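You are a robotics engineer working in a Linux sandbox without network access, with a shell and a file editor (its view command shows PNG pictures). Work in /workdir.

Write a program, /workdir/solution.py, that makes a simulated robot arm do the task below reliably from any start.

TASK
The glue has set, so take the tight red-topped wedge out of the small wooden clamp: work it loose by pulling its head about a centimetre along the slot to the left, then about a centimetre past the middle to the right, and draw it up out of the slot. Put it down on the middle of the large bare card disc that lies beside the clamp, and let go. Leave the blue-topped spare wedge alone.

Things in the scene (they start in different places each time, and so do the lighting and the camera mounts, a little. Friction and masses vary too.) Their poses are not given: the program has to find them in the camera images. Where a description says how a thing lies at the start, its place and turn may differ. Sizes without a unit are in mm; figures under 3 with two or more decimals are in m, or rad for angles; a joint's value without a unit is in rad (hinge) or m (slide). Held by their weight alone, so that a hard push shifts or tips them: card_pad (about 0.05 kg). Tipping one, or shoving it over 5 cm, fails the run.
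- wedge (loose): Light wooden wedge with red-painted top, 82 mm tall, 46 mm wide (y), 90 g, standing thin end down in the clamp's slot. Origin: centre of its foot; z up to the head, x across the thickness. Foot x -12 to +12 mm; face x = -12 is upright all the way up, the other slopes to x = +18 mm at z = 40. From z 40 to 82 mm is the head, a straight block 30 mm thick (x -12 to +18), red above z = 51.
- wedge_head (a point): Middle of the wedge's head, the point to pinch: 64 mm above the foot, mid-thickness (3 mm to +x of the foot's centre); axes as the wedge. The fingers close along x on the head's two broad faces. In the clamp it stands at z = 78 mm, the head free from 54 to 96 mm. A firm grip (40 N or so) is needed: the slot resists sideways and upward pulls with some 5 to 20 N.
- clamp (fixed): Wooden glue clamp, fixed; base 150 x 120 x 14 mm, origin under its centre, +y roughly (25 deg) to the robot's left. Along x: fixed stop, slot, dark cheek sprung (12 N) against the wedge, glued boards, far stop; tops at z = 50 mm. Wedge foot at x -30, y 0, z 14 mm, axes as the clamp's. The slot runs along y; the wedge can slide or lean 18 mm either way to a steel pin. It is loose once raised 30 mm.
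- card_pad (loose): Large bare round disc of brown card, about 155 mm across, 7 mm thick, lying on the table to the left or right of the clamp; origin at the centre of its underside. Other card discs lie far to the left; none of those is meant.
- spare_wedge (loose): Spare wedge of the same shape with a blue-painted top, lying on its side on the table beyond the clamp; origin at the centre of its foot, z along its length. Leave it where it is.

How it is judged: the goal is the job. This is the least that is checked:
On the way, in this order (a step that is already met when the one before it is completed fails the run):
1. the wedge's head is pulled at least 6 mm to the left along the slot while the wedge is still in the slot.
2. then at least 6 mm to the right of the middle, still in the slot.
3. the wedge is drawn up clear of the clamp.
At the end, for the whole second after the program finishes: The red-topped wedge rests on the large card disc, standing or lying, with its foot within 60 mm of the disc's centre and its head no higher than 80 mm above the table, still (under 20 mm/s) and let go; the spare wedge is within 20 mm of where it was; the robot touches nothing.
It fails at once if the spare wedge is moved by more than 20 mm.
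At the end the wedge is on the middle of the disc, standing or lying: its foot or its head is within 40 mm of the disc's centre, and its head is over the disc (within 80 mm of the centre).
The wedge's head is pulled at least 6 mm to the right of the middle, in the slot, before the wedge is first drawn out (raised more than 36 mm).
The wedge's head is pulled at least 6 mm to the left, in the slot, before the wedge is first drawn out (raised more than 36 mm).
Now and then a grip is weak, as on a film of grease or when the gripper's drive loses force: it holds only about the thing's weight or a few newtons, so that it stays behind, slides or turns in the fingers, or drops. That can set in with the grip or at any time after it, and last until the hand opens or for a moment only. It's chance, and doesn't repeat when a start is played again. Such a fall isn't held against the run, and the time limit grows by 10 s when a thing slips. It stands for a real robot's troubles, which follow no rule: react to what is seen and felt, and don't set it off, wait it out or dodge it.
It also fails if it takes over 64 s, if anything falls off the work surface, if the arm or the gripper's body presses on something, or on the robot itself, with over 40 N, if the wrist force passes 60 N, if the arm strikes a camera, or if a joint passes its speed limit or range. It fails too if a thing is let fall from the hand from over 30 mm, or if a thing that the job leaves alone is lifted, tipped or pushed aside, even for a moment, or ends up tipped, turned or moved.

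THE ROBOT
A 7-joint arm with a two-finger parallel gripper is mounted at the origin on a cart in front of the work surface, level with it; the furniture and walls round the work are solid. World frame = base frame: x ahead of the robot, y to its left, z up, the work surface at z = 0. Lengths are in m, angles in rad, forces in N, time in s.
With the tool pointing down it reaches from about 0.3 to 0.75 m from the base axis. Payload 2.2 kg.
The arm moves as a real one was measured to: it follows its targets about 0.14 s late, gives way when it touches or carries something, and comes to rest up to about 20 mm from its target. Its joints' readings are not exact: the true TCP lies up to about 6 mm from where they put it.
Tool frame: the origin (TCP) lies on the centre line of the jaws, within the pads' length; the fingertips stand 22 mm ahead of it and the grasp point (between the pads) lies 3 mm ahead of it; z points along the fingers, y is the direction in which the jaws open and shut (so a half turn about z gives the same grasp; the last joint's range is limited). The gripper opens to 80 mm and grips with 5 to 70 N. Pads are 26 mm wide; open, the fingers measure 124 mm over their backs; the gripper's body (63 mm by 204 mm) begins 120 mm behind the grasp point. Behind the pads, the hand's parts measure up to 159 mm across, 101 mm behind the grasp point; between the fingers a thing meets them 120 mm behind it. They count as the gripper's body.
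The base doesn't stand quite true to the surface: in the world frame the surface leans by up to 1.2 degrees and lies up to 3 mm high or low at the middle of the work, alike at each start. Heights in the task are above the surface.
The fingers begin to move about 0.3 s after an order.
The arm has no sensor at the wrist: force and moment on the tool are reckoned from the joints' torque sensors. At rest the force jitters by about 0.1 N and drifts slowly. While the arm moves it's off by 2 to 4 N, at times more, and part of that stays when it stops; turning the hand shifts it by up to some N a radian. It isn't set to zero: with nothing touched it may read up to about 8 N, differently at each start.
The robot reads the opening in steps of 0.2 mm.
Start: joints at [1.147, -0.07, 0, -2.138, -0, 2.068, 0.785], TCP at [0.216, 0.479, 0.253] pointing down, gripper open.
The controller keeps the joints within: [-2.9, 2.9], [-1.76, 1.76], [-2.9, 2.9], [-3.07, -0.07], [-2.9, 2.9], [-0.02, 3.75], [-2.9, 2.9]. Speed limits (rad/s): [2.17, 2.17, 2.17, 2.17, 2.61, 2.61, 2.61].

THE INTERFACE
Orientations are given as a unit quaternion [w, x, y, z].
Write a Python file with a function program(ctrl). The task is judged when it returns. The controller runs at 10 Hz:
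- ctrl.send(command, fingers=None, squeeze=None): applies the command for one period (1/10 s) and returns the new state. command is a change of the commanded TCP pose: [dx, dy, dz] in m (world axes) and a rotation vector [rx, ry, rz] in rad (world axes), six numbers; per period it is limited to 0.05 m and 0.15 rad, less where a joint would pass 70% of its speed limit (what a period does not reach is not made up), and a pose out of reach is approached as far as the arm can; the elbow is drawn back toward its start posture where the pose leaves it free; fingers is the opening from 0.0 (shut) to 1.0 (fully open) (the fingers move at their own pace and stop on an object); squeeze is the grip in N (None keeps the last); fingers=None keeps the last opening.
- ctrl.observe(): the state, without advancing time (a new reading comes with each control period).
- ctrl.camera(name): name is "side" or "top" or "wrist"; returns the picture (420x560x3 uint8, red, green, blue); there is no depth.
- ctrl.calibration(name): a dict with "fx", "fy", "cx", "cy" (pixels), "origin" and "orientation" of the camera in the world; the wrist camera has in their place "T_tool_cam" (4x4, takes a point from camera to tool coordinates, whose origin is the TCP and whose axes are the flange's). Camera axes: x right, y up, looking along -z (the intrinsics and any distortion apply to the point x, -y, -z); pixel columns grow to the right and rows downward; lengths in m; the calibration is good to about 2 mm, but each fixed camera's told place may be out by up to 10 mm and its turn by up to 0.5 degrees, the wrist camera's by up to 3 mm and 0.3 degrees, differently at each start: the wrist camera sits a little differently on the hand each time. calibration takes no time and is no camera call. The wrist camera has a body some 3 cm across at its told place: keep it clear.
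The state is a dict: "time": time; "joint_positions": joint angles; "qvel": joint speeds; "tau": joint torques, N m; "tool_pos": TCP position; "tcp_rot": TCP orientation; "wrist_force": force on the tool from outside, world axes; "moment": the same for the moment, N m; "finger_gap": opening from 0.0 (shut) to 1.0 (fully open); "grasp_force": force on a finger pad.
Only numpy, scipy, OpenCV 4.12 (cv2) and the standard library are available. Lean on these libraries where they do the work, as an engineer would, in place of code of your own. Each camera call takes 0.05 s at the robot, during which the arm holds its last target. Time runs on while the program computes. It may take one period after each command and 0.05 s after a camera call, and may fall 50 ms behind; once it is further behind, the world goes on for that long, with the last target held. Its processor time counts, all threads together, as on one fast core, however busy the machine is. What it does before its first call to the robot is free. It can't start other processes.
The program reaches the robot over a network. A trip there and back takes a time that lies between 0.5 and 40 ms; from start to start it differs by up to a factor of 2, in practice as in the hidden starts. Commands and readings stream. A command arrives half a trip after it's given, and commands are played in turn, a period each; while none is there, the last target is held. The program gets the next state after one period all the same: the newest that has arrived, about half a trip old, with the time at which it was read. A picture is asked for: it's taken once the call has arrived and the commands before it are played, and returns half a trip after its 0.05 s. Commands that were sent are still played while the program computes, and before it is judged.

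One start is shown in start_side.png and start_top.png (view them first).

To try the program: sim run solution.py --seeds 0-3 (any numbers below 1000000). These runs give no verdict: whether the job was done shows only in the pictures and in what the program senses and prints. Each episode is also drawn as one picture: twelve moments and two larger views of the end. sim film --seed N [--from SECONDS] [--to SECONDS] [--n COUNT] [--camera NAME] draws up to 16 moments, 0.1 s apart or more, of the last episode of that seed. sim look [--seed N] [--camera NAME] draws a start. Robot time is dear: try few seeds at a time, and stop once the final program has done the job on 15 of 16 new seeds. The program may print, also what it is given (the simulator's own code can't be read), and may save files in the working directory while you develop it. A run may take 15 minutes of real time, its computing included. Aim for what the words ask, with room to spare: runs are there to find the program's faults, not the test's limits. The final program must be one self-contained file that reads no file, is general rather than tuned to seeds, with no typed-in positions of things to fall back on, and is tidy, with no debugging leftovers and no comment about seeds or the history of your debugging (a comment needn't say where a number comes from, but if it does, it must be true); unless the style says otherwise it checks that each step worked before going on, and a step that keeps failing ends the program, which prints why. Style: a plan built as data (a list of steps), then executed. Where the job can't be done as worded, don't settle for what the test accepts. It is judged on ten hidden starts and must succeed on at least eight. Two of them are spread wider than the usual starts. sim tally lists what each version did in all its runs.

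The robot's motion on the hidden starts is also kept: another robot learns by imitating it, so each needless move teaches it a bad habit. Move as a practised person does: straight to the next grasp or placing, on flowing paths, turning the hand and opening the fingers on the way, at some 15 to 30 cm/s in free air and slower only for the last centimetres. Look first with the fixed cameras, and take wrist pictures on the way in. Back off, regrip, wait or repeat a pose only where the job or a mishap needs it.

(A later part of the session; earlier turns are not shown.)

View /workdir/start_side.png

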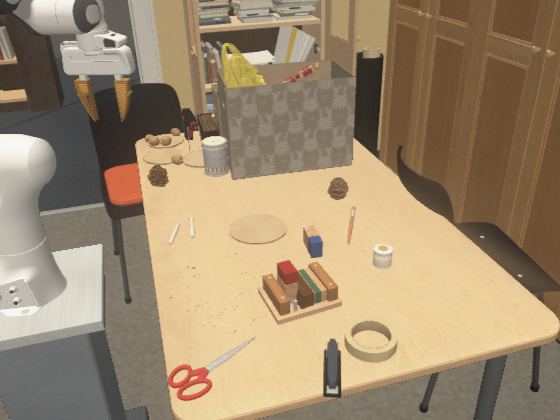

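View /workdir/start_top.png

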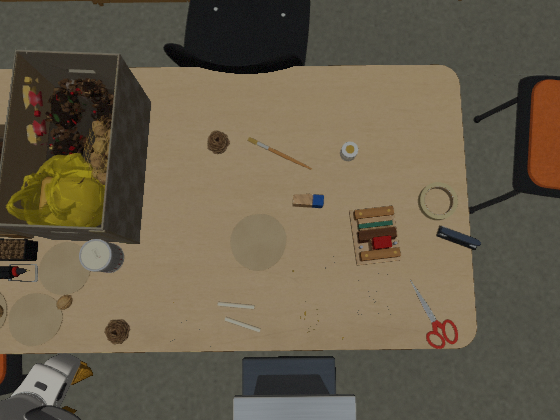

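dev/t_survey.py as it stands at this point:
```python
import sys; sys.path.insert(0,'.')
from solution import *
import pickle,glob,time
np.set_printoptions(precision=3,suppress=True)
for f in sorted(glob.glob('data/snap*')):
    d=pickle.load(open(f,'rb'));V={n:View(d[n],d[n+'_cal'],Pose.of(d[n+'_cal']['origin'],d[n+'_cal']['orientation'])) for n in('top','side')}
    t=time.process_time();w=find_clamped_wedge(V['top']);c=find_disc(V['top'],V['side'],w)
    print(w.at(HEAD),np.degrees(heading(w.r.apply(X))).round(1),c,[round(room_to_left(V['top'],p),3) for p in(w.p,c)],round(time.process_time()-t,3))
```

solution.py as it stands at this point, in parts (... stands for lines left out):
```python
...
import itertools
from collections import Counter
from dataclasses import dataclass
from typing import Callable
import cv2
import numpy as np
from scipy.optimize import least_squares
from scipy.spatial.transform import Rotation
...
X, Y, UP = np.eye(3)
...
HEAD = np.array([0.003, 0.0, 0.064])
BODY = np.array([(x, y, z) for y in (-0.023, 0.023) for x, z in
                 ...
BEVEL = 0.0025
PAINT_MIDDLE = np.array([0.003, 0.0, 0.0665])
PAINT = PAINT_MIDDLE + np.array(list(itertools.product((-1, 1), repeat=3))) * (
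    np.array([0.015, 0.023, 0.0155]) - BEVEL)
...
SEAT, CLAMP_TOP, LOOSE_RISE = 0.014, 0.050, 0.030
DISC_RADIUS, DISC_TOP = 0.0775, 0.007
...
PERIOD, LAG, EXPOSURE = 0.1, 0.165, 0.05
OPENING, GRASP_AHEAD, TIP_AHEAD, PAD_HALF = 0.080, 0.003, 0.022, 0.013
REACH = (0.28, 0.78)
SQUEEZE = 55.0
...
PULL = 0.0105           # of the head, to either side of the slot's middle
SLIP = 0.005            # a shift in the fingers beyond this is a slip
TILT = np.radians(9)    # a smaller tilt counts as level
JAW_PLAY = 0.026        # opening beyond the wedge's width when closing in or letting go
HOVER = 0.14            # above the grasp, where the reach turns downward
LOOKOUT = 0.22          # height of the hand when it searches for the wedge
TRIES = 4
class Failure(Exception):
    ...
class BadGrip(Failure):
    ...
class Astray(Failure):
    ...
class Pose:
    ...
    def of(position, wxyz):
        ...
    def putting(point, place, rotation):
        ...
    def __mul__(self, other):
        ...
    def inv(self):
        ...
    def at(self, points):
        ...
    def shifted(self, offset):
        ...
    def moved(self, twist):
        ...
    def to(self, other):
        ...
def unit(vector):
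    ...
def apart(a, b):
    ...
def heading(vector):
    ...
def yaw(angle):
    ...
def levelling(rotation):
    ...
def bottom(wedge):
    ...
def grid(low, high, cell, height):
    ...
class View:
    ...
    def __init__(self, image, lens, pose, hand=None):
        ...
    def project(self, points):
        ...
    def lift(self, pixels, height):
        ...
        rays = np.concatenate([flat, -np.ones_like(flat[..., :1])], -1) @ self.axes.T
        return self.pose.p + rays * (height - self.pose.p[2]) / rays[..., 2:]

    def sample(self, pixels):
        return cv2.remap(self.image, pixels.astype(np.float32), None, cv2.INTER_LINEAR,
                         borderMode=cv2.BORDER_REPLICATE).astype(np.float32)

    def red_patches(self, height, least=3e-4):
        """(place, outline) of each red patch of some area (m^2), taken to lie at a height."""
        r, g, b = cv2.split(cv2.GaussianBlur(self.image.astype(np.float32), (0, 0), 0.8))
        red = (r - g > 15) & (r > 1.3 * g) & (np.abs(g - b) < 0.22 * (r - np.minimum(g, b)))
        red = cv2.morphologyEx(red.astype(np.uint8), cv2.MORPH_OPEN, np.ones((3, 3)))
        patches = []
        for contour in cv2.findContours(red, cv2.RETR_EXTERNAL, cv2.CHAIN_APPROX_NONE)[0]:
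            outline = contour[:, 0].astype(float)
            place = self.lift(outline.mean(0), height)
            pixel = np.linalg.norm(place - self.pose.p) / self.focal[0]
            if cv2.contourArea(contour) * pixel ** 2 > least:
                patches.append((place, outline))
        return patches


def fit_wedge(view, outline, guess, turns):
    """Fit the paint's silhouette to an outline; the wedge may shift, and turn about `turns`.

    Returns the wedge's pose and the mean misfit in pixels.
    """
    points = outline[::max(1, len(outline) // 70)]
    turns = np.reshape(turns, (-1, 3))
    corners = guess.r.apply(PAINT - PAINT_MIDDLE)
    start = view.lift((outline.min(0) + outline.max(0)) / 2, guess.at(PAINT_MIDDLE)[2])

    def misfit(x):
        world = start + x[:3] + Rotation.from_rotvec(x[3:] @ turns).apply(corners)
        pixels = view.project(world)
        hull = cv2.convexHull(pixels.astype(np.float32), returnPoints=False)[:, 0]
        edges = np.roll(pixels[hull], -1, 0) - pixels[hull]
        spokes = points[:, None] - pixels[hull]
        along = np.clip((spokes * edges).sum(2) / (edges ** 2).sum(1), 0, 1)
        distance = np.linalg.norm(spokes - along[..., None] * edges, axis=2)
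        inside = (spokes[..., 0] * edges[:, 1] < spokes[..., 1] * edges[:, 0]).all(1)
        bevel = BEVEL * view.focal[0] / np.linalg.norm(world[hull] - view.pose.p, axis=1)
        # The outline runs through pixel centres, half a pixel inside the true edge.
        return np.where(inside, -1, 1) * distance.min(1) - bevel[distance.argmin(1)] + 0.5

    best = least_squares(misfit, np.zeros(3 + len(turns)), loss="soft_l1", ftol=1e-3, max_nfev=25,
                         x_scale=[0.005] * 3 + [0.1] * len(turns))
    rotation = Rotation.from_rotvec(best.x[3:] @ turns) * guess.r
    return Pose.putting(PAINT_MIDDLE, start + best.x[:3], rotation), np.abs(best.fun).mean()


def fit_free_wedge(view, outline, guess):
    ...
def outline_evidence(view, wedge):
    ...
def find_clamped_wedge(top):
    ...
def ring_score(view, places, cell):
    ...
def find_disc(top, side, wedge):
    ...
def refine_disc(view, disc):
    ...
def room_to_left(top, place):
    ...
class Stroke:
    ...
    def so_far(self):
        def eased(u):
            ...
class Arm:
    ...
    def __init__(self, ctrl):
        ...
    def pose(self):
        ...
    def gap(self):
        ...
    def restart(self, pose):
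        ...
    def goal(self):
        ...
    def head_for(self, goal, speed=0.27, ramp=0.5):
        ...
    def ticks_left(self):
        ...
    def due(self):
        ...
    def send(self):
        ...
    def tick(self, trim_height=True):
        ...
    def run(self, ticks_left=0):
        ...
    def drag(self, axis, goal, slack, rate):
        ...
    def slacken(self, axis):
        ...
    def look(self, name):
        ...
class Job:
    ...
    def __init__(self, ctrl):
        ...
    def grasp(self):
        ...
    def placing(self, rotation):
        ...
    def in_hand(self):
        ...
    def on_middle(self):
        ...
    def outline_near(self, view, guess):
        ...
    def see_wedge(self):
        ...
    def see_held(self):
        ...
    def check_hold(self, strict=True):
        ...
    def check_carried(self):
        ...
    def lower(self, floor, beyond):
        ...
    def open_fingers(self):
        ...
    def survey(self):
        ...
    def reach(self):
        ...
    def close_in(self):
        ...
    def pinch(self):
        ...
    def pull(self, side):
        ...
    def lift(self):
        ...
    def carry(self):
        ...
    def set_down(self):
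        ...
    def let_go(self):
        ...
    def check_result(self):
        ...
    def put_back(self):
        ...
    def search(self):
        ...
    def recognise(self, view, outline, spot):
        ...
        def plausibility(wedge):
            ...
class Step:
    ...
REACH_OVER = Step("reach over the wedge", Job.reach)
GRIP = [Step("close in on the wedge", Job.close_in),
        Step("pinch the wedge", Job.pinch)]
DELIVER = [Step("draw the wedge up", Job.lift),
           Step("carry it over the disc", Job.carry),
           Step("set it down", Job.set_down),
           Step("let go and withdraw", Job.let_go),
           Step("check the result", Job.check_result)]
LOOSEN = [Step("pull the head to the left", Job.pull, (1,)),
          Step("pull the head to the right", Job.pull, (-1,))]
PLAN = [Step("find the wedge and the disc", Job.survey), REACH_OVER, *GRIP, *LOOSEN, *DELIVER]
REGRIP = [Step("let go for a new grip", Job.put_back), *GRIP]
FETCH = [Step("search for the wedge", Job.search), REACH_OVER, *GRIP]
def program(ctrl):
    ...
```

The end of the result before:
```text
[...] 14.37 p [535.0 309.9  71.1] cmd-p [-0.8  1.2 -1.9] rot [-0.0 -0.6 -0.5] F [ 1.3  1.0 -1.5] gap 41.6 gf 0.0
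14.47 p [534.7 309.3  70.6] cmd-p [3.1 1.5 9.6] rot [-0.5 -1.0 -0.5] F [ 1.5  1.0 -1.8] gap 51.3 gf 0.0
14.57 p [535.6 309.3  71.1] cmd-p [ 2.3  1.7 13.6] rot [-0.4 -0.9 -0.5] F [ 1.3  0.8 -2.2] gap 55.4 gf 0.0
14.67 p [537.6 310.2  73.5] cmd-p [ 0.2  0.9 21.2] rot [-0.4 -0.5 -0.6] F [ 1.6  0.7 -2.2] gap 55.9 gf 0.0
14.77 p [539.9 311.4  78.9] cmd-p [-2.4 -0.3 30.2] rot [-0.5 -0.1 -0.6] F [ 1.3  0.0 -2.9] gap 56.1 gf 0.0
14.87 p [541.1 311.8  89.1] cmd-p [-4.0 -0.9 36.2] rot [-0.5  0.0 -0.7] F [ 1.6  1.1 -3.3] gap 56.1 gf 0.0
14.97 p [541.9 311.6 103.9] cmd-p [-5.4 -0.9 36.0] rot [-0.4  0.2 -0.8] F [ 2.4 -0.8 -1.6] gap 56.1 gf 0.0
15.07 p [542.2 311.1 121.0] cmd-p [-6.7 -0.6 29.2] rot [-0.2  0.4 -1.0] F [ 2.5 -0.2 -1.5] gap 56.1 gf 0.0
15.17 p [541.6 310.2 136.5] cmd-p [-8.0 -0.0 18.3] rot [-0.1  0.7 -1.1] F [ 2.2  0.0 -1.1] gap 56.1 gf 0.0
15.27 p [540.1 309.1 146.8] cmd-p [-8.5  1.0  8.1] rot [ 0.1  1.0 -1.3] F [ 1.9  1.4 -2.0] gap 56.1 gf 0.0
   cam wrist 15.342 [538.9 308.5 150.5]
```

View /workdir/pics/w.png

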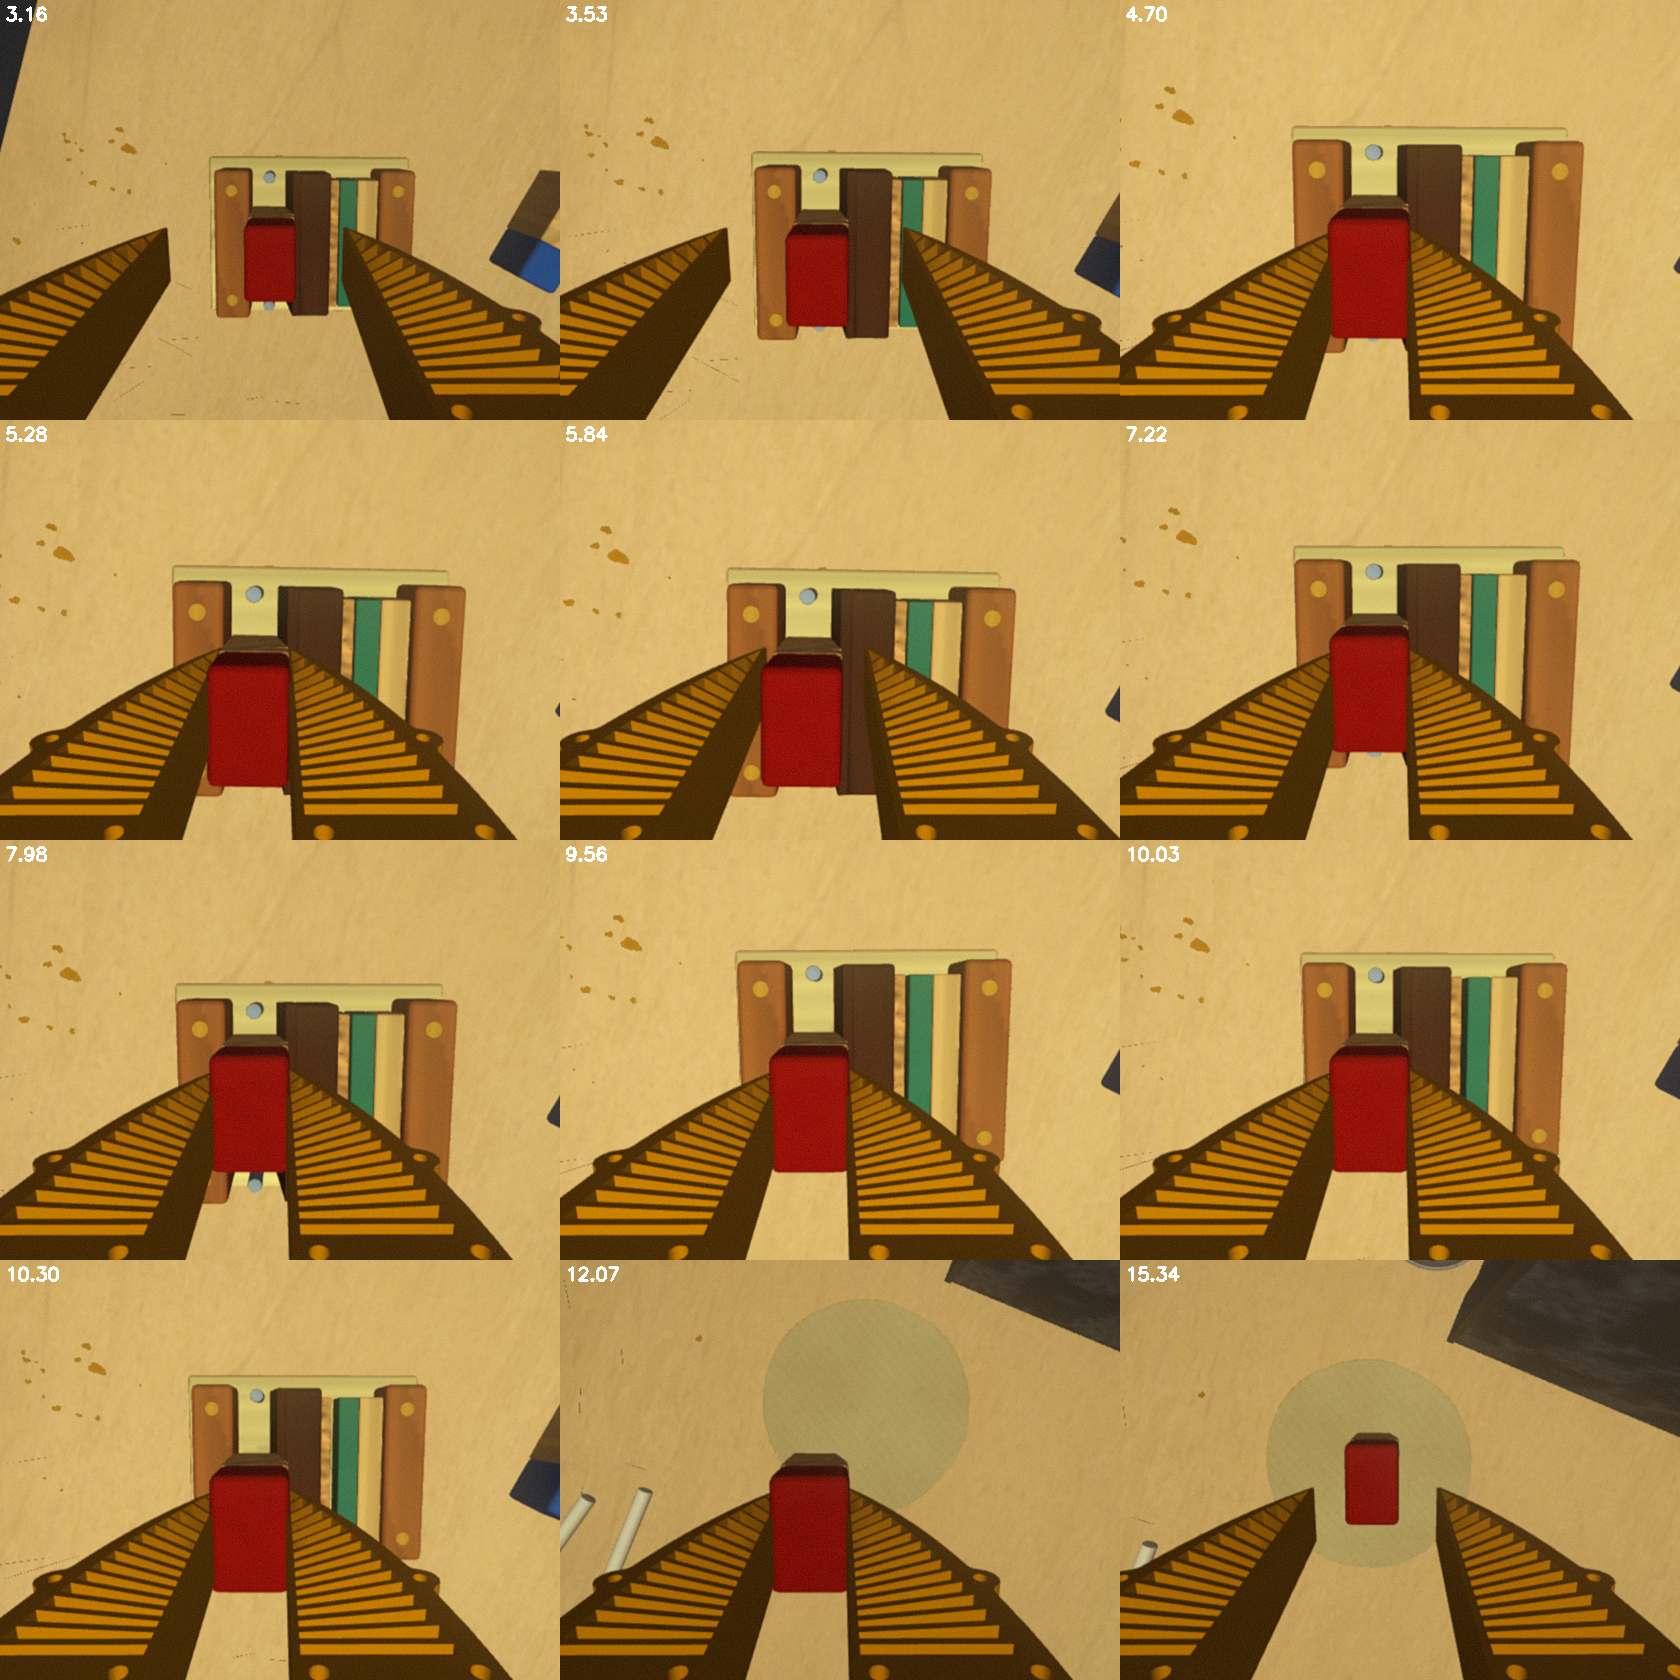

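```bash
cd /workdir; cat > dev/p6.py <<'E'
import sys; sys.path.insert(0,'.')
from solution import *
import pickle,glob
np.set_printoptions(precision=2,suppress=True,linewidth=200)
cal,log=pickle.load(open('data/w_417574.pkl','rb'));c=cal['wrist'];T=c['T_tool_cam'];M=Pose(T[:3,3],Rotation.from_matrix(T[:3,:3]))
out=[]
for i,e in enumerate(log):
    if e[0]=='cam' and e[1]=='wrist' and (e[3]['time']<4 or e[3]['time']>15):
        s=log[i-1][4];t=Pose.of(s['tool_pos'],s['tcp_rot']);v=View(e[2],c,t*M)
        im=cv2.resize(e[2][170:340,200:320,::-1],None,fx=4,fy=4,interpolation=cv2.INTER_NEAREST)
        for p,o in v.red_patches(.07):
            for q in o: cv2.circle(im,(int((q[0]-200)*4+2),int((q[1]-170)*4+2)),1,(0,255,0),-1)
        out.append(im)
print(e[2][200:222,268] if e[0]=='cam' else [x for x in log if x[0]=='cam'][-1][2][200:222,268].T)
cv2.imwrite('pics/z.png',np.hstack(out))
# dynamics
for f in glob.glob('data/w_*'):
    cal,log=pickle.load(open(f,'rb'));s=log[0][1];p=s['tool_pos'].copy();tt=[0];U=[p.copy()];P=[p.copy()];free=[1]
    for e in log:
        if e[0]=='send': p=p+e[1][:3];s=e[4]
        elif e[0]=='cam': s=e[3]
        else: continue
        tt.append(s['time']);U.append(p.copy());P.append(s['tool_pos']);free.append(s['tool_pos'][2]>.095)
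    tt,U,P,free=map(np.array,(tt,U,P,free));free=free>0
    from scipy.signal import lsim
    T=np.arange(0,tt[-1],.01)
    for ax in range(3):
        def r(x):
            u=np.interp(T-x[2],tt,U[:,ax])-U[0,ax];y=lsim(([x[0]**2],[1,2*x[0]*x[1],x[0]**2]),u,T)[1]
            e=(np.interp(tt,T,y)+U[0,ax]-P[:,ax])*1e3;return np.diff(e)[free[1:]&free[:-1]]
        o=least_squares(r,[9,.7,.01],loss='soft_l1');print(f,ax,o.x,'lag %.3f'%(2*o.x[1]/o.x[0]+o.x[2]),o.fun.std())
E
python3 dev/p6.py
```

View /workdir/pics/z.png

```text
[[132 126 127 128 131 129 131 129 133 129 127 131 131 130 128 130 132 121 130 137 132 132]
 [ 35  27  26  23  37  30  26  26  30  28  25  26  29  26  24  27  33  19  26  41  28  29]
 [ 25  21   9   3  25  16   9   7  22   7  21  12  19  13  19  18  15  10  12  27  14  24]]
data/w_422713.pkl 0 [67.8   3.1   0.09] lag 0.178 1.170355697265471
data/w_422713.pkl 1 [8.98 0.55 0.04] lag 0.157 0.6730019626375122
data/w_422713.pkl 2 [7.75 0.5  0.03] lag 0.157 1.0098140104133182
data/w_394987.pkl 0 [14.09  0.55  0.08] lag 0.158 1.2038701599807484
data/w_394987.pkl 1 [7.95 0.48 0.02] lag 0.138 0.8828465966976221
data/w_394987.pkl 2 [7.58 0.46 0.03] lag 0.151 0.889913449651875
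data/w_417574.pkl 0 [290.29  16.3    0.07] lag 0.180 1.2454312854042842
data/w_417574.pkl 1 [9.66 0.59 0.03] lag 0.156 0.8287940161487238
data/w_417574.pkl 2 [7.69 0.53 0.02] lag 0.155 1.2290633208315371
```

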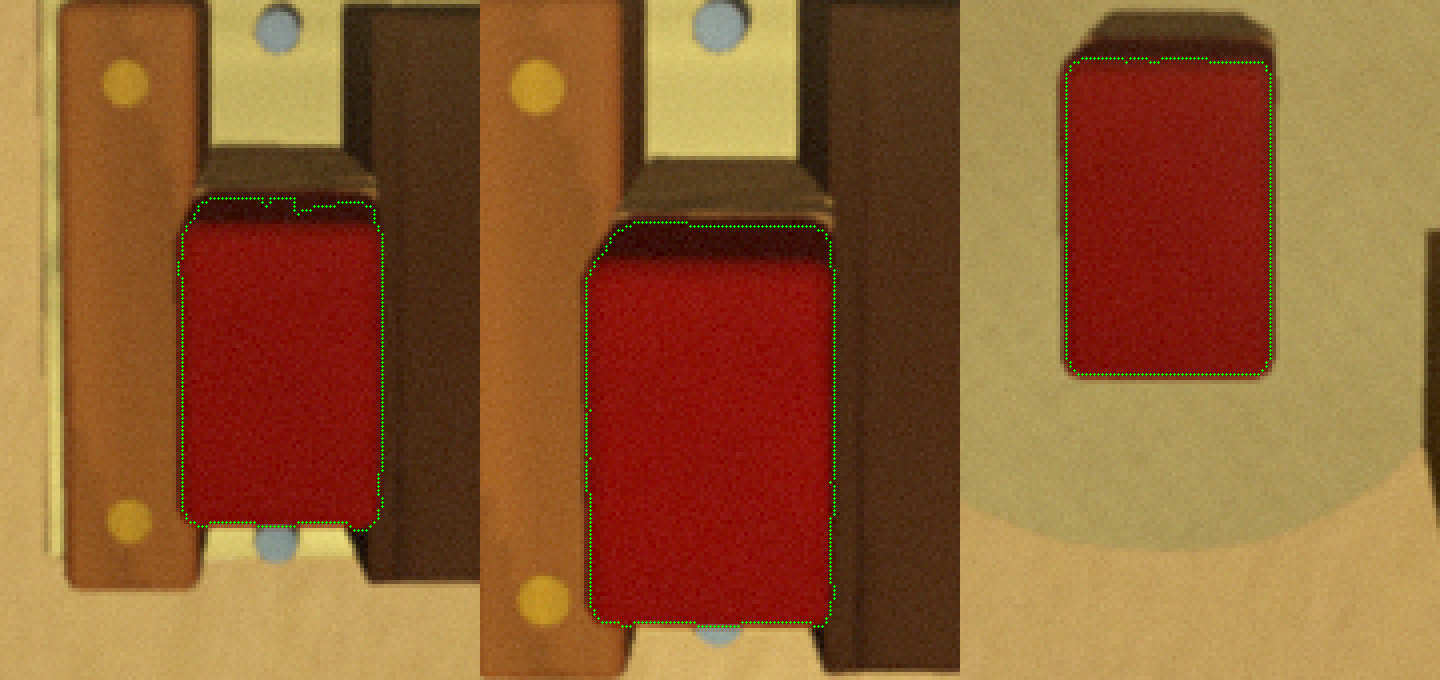

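```bash
cd /workdir; python3 - <<'E'
s=open('solution.py').read()
def rep(a,b):
    global s
    assert s.count(a)==1,(s.count(a),a); s=s.replace(a,b)
def between(a,b,new):
    global s
    i=s.index(a);j=s.index(b,i);s=s[:i]+new+s[j:]
between('    def red_patches','def fit_wedge','''    def red_patches(self, height, least=3e-4):
        """(place, outline) of each red patch of some area (m^2), taken to lie at a height."""
        r, g, b = cv2.split(cv2.GaussianBlur(self.image.astype(np.float32), (0, 0), 0.9))
        hue = (g - b) / np.maximum(r - np.minimum(g, b), 1)     # 0 is red, 1 is yellow
        vivid = (r - g > 40) & (np.abs(hue) < 0.25)
        if not vivid.any():
            return []
        # The light's colour shifts the hue, so go by that of the plainly red pixels.
        red = (r - g > 14) & (np.abs(hue - np.median(hue[vivid])) < 0.2)
        red = cv2.morphologyEx(red.astype(np.uint8), cv2.MORPH_OPEN, np.ones((3, 3)))
        patches = []
        for contour in cv2.findContours(red, cv2.RETR_EXTERNAL, cv2.CHAIN_APPROX_NONE)[0]:
            outline = contour[:, 0].astype(float)
            place = self.lift(outline.mean(0), height)
            pixel = np.linalg.norm(place - self.pose.p) / self.focal[0]
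            if cv2.contourArea(contour) * pixel ** 2 > least:
                patches.append((place, self.sharpened(outline)))
        return patches

    def sharpened(self, outline):
        """A red patch's outline, moved to where the green value rises most steeply outward."""
        tangents = np.roll(outline, -3, 0) - np.roll(outline, 3, 0)
        normals = tangents[:, ::-1] * (-1, 1) / (np.linalg.norm(tangents, axis=1)[:, None] + 1e-9)
        offsets = np.arange(-2.0, 4.5)
        green = self.sample(outline[:, None] + offsets[:, None] * normals[:, None])[..., 1]
        weights = np.maximum(np.diff(cv2.blur(green, (1, 5))), 0.1) ** 2
        return outline + normals * (weights @ (offsets[:-1] + 0.5) / weights.sum(1))[:, None]


''')
rep('''        # The outline runs through pixel centres, half a pixel inside the true edge.
''','')
rep("bevel[distance.argmin(1)] + 0.5","bevel[distance.argmin(1)]")
open('solution.py','w').write(s)
E
cat > dev/p7.py <<'E'
import sys; sys.path.insert(0,'.')
from solution import *
import pickle,glob
np.set_printoptions(precision=1,suppress=True,linewidth=200)
out=[]
for f,a in(('w_417574',18),('w_422713',-19.7),('w_394987',11),('e1_422713',-19.7)):
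  cal,log=pickle.load(open('data/%s.pkl'%f,'rb'));c=cal['wrist'];T=c['T_tool_cam'];M=Pose(T[:3,3],Rotation.from_matrix(T[:3,:3]))
  for i,e in enumerate(log):
    if e[0]=='cam' and e[1]=='wrist' and e[3]['grasp_force']<1:
        s=log[i-1][4];t=Pose.of(s['tool_pos'],s['tcp_rot']);t=t.moved(t.to(Pose.of(e[3]['tool_pos'],e[3]['tcp_rot']))*(1-.05/(e[3]['time']-s['time'])));v=View(e[2],c,t*M)
        P=v.red_patches(.07)
        if not P: continue
        p,o=max(P,key=lambda p:len(p[1]));g=Pose.putting(HEAD,p,yaw(np.radians(a)))
        w,m=fit_wedge(v,o,g,UP);w2,m2=fit_wedge(v,o,g,(X,Y,UP))
        print(f,'%.2f'%e[3]['time'],len(P),w.at(HEAD)*1e3,'%.1f %.2f'%(np.degrees(heading(w.r.apply(X))),m),'| free',w2.at(HEAD)[2].round(4)*1e3,w2.r.as_euler('ZYX',degrees=True),'%.2f'%m2)
        im=cv2.resize(e[2][170:340,200:320,::-1],None,fx=4,fy=4,interpolation=cv2.INTER_NEAREST)
        for q in o: cv2.circle(im,(int((q[0]-200)*4+2),int((q[1]-170)*4+2)),1,(0,255,0),-1)
        out.append(im)
cv2.imwrite('pics/z.png',np.hstack([out[0],out[1],out[3]]))
E
python3 dev/p7.py; python3 dev/t_survey.py
```

View /workdir/pics/z.png

```text
w_417574 3.16 1 [487.8 -61.6  81.6] 17.7 0.38 | free 83.0 [17.8 -0.8 -2.2] 0.31
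w_417574 3.53 1 [488.  -61.4  82.6] 18.1 0.54 | free 82.60000000000001 [18.2 -1.3 -2.1] 0.27
w_417574 5.84 1 [488.2 -61.2  83.7] 17.4 0.44 | free 84.6 [18.2 -1.4 -2.7] 0.31
w_417574 15.34 1 [532.5 311.7  69.1] 18.1 0.26 | free 69.6 [18.4 -1.1 -1. ] 0.23
w_422713 2.95 1 [494.   35.3  81. ] -19.9 0.32 | free 81.5 [-19.4  -1.7  -1.4] 0.20
w_422713 3.22 1 [494.1  35.3  81.8] -19.5 0.43 | free 81.9 [-19.4  -0.9  -1.8] 0.25
w_422713 12.08 1 [ 539.8 -246.2   76.2] -18.8 0.34 | free 75.89999999999999 [-18.7  -1.   -0.9] 0.18
w_394987 2.25 1 [528.9 291.3  79.9] 10.6 0.37 | free 80.9 [10.8 -0.9 -1.5] 0.32
w_394987 2.72 1 [528.6 290.9  78.8] 10.7 0.40 | free 78.89999999999999 [11.4 -1.9 -1.4] 0.25
w_394987 10.97 1 [593.  -71.   75.1] 11.0 0.35 | free 75.30000000000001 [11.  -0.9 -1.6] 0.13
e1_422713 2.33 1 [494.1  30.2  70.3] -19.6 5.73 | free 77.0 [-18.1  -4.2  -7. ] 5.73
e1_422713 2.79 1 [493.9  35.3  81.1] -20.1 0.35 | free 82.60000000000001 [-19.8  -1.5  -2.2] 0.29
e1_422713 3.06 1 [494.   35.2  80.6] -19.8 0.33 | free 81.8 [-19.7  -0.9  -1.7] 0.28
e1_422713 3.52 1 [494.   35.1  80.8] -19.9 0.35 | free 82.5 [-19.7  -0.9  -2.2] 0.24
e1_422713 4.19 1 [494.1  35.1  81. ] -20.1 0.32 | free 82.69999999999999 [-19.9  -0.9  -2.4] 0.24
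e1_422713 4.66 1 [494.  35.  81.] -20.0 0.33 | free 82.60000000000001 [-19.8  -0.4  -2.4] 0.24
e1_422713 5.92 1 [494.3  34.9  81.6] -19.9 0.30 | free 81.9 [-19.4  -1.5  -1.3] 0.22
e1_422713 11.99 1 [494.6  33.9  79.8] -18.9 0.67 | free 77.3 [-19.1   0.1   6. ] 0.53
[0.5   0.039 0.078] -19.7 [ 0.533 -0.241  0.007] [np.float64(0.35), np.float64(0.35)] 0.044
[ 0.483 -0.045  0.078] 17.9 [0.519 0.321 0.007] [np.float64(0.35), np.float64(0.104)] 0.038
[0.592 0.221 0.078] -16.5 [ 0.637 -0.075  0.007] [np.float64(0.196), np.float64(0.35)] 0.036
[ 0.5   -0.182  0.078] 3.5 [0.524 0.122 0.007] [np.float64(0.35), np.float64(0.284)] 0.038
[0.551 0.222 0.078] -17.0 [ 0.551 -0.115  0.007] [np.float64(0.192), np.float64(0.35)] 0.04
[ 0.564 -0.228  0.078] -8.7 [0.636 0.118 0.007] [np.float64(0.35), np.float64(0.288)] 0.038
[0.487 0.178 0.078] -4.8 [ 0.544 -0.124  0.007] [np.float64(0.236), np.float64(0.35)] 0.039
[ 0.61  -0.193  0.078] -10.4 [0.655 0.123 0.007] [np.float64(0.35), np.float64(0.284)] 0.038
[0.529 0.287 0.078] 11.5 [ 0.586 -0.079  0.007] [np.float64(0.12), np.float64(0.35)] 0.04
[0.485 0.259 0.078] -14.4 [ 0.482 -0.069  0.007] [np.float64(0.16), np.float64(0.35)] 0.037
[ 0.583 -0.18   0.078] 11.4 [0.619 0.093 0.007] [np.float64(0.35), np.float64(0.32)] 0.037
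[0.482 0.282 0.078] -19.1 [ 0.506 -0.01   0.007] [np.float64(0.132), np.float64(0.35)] 0.039
```

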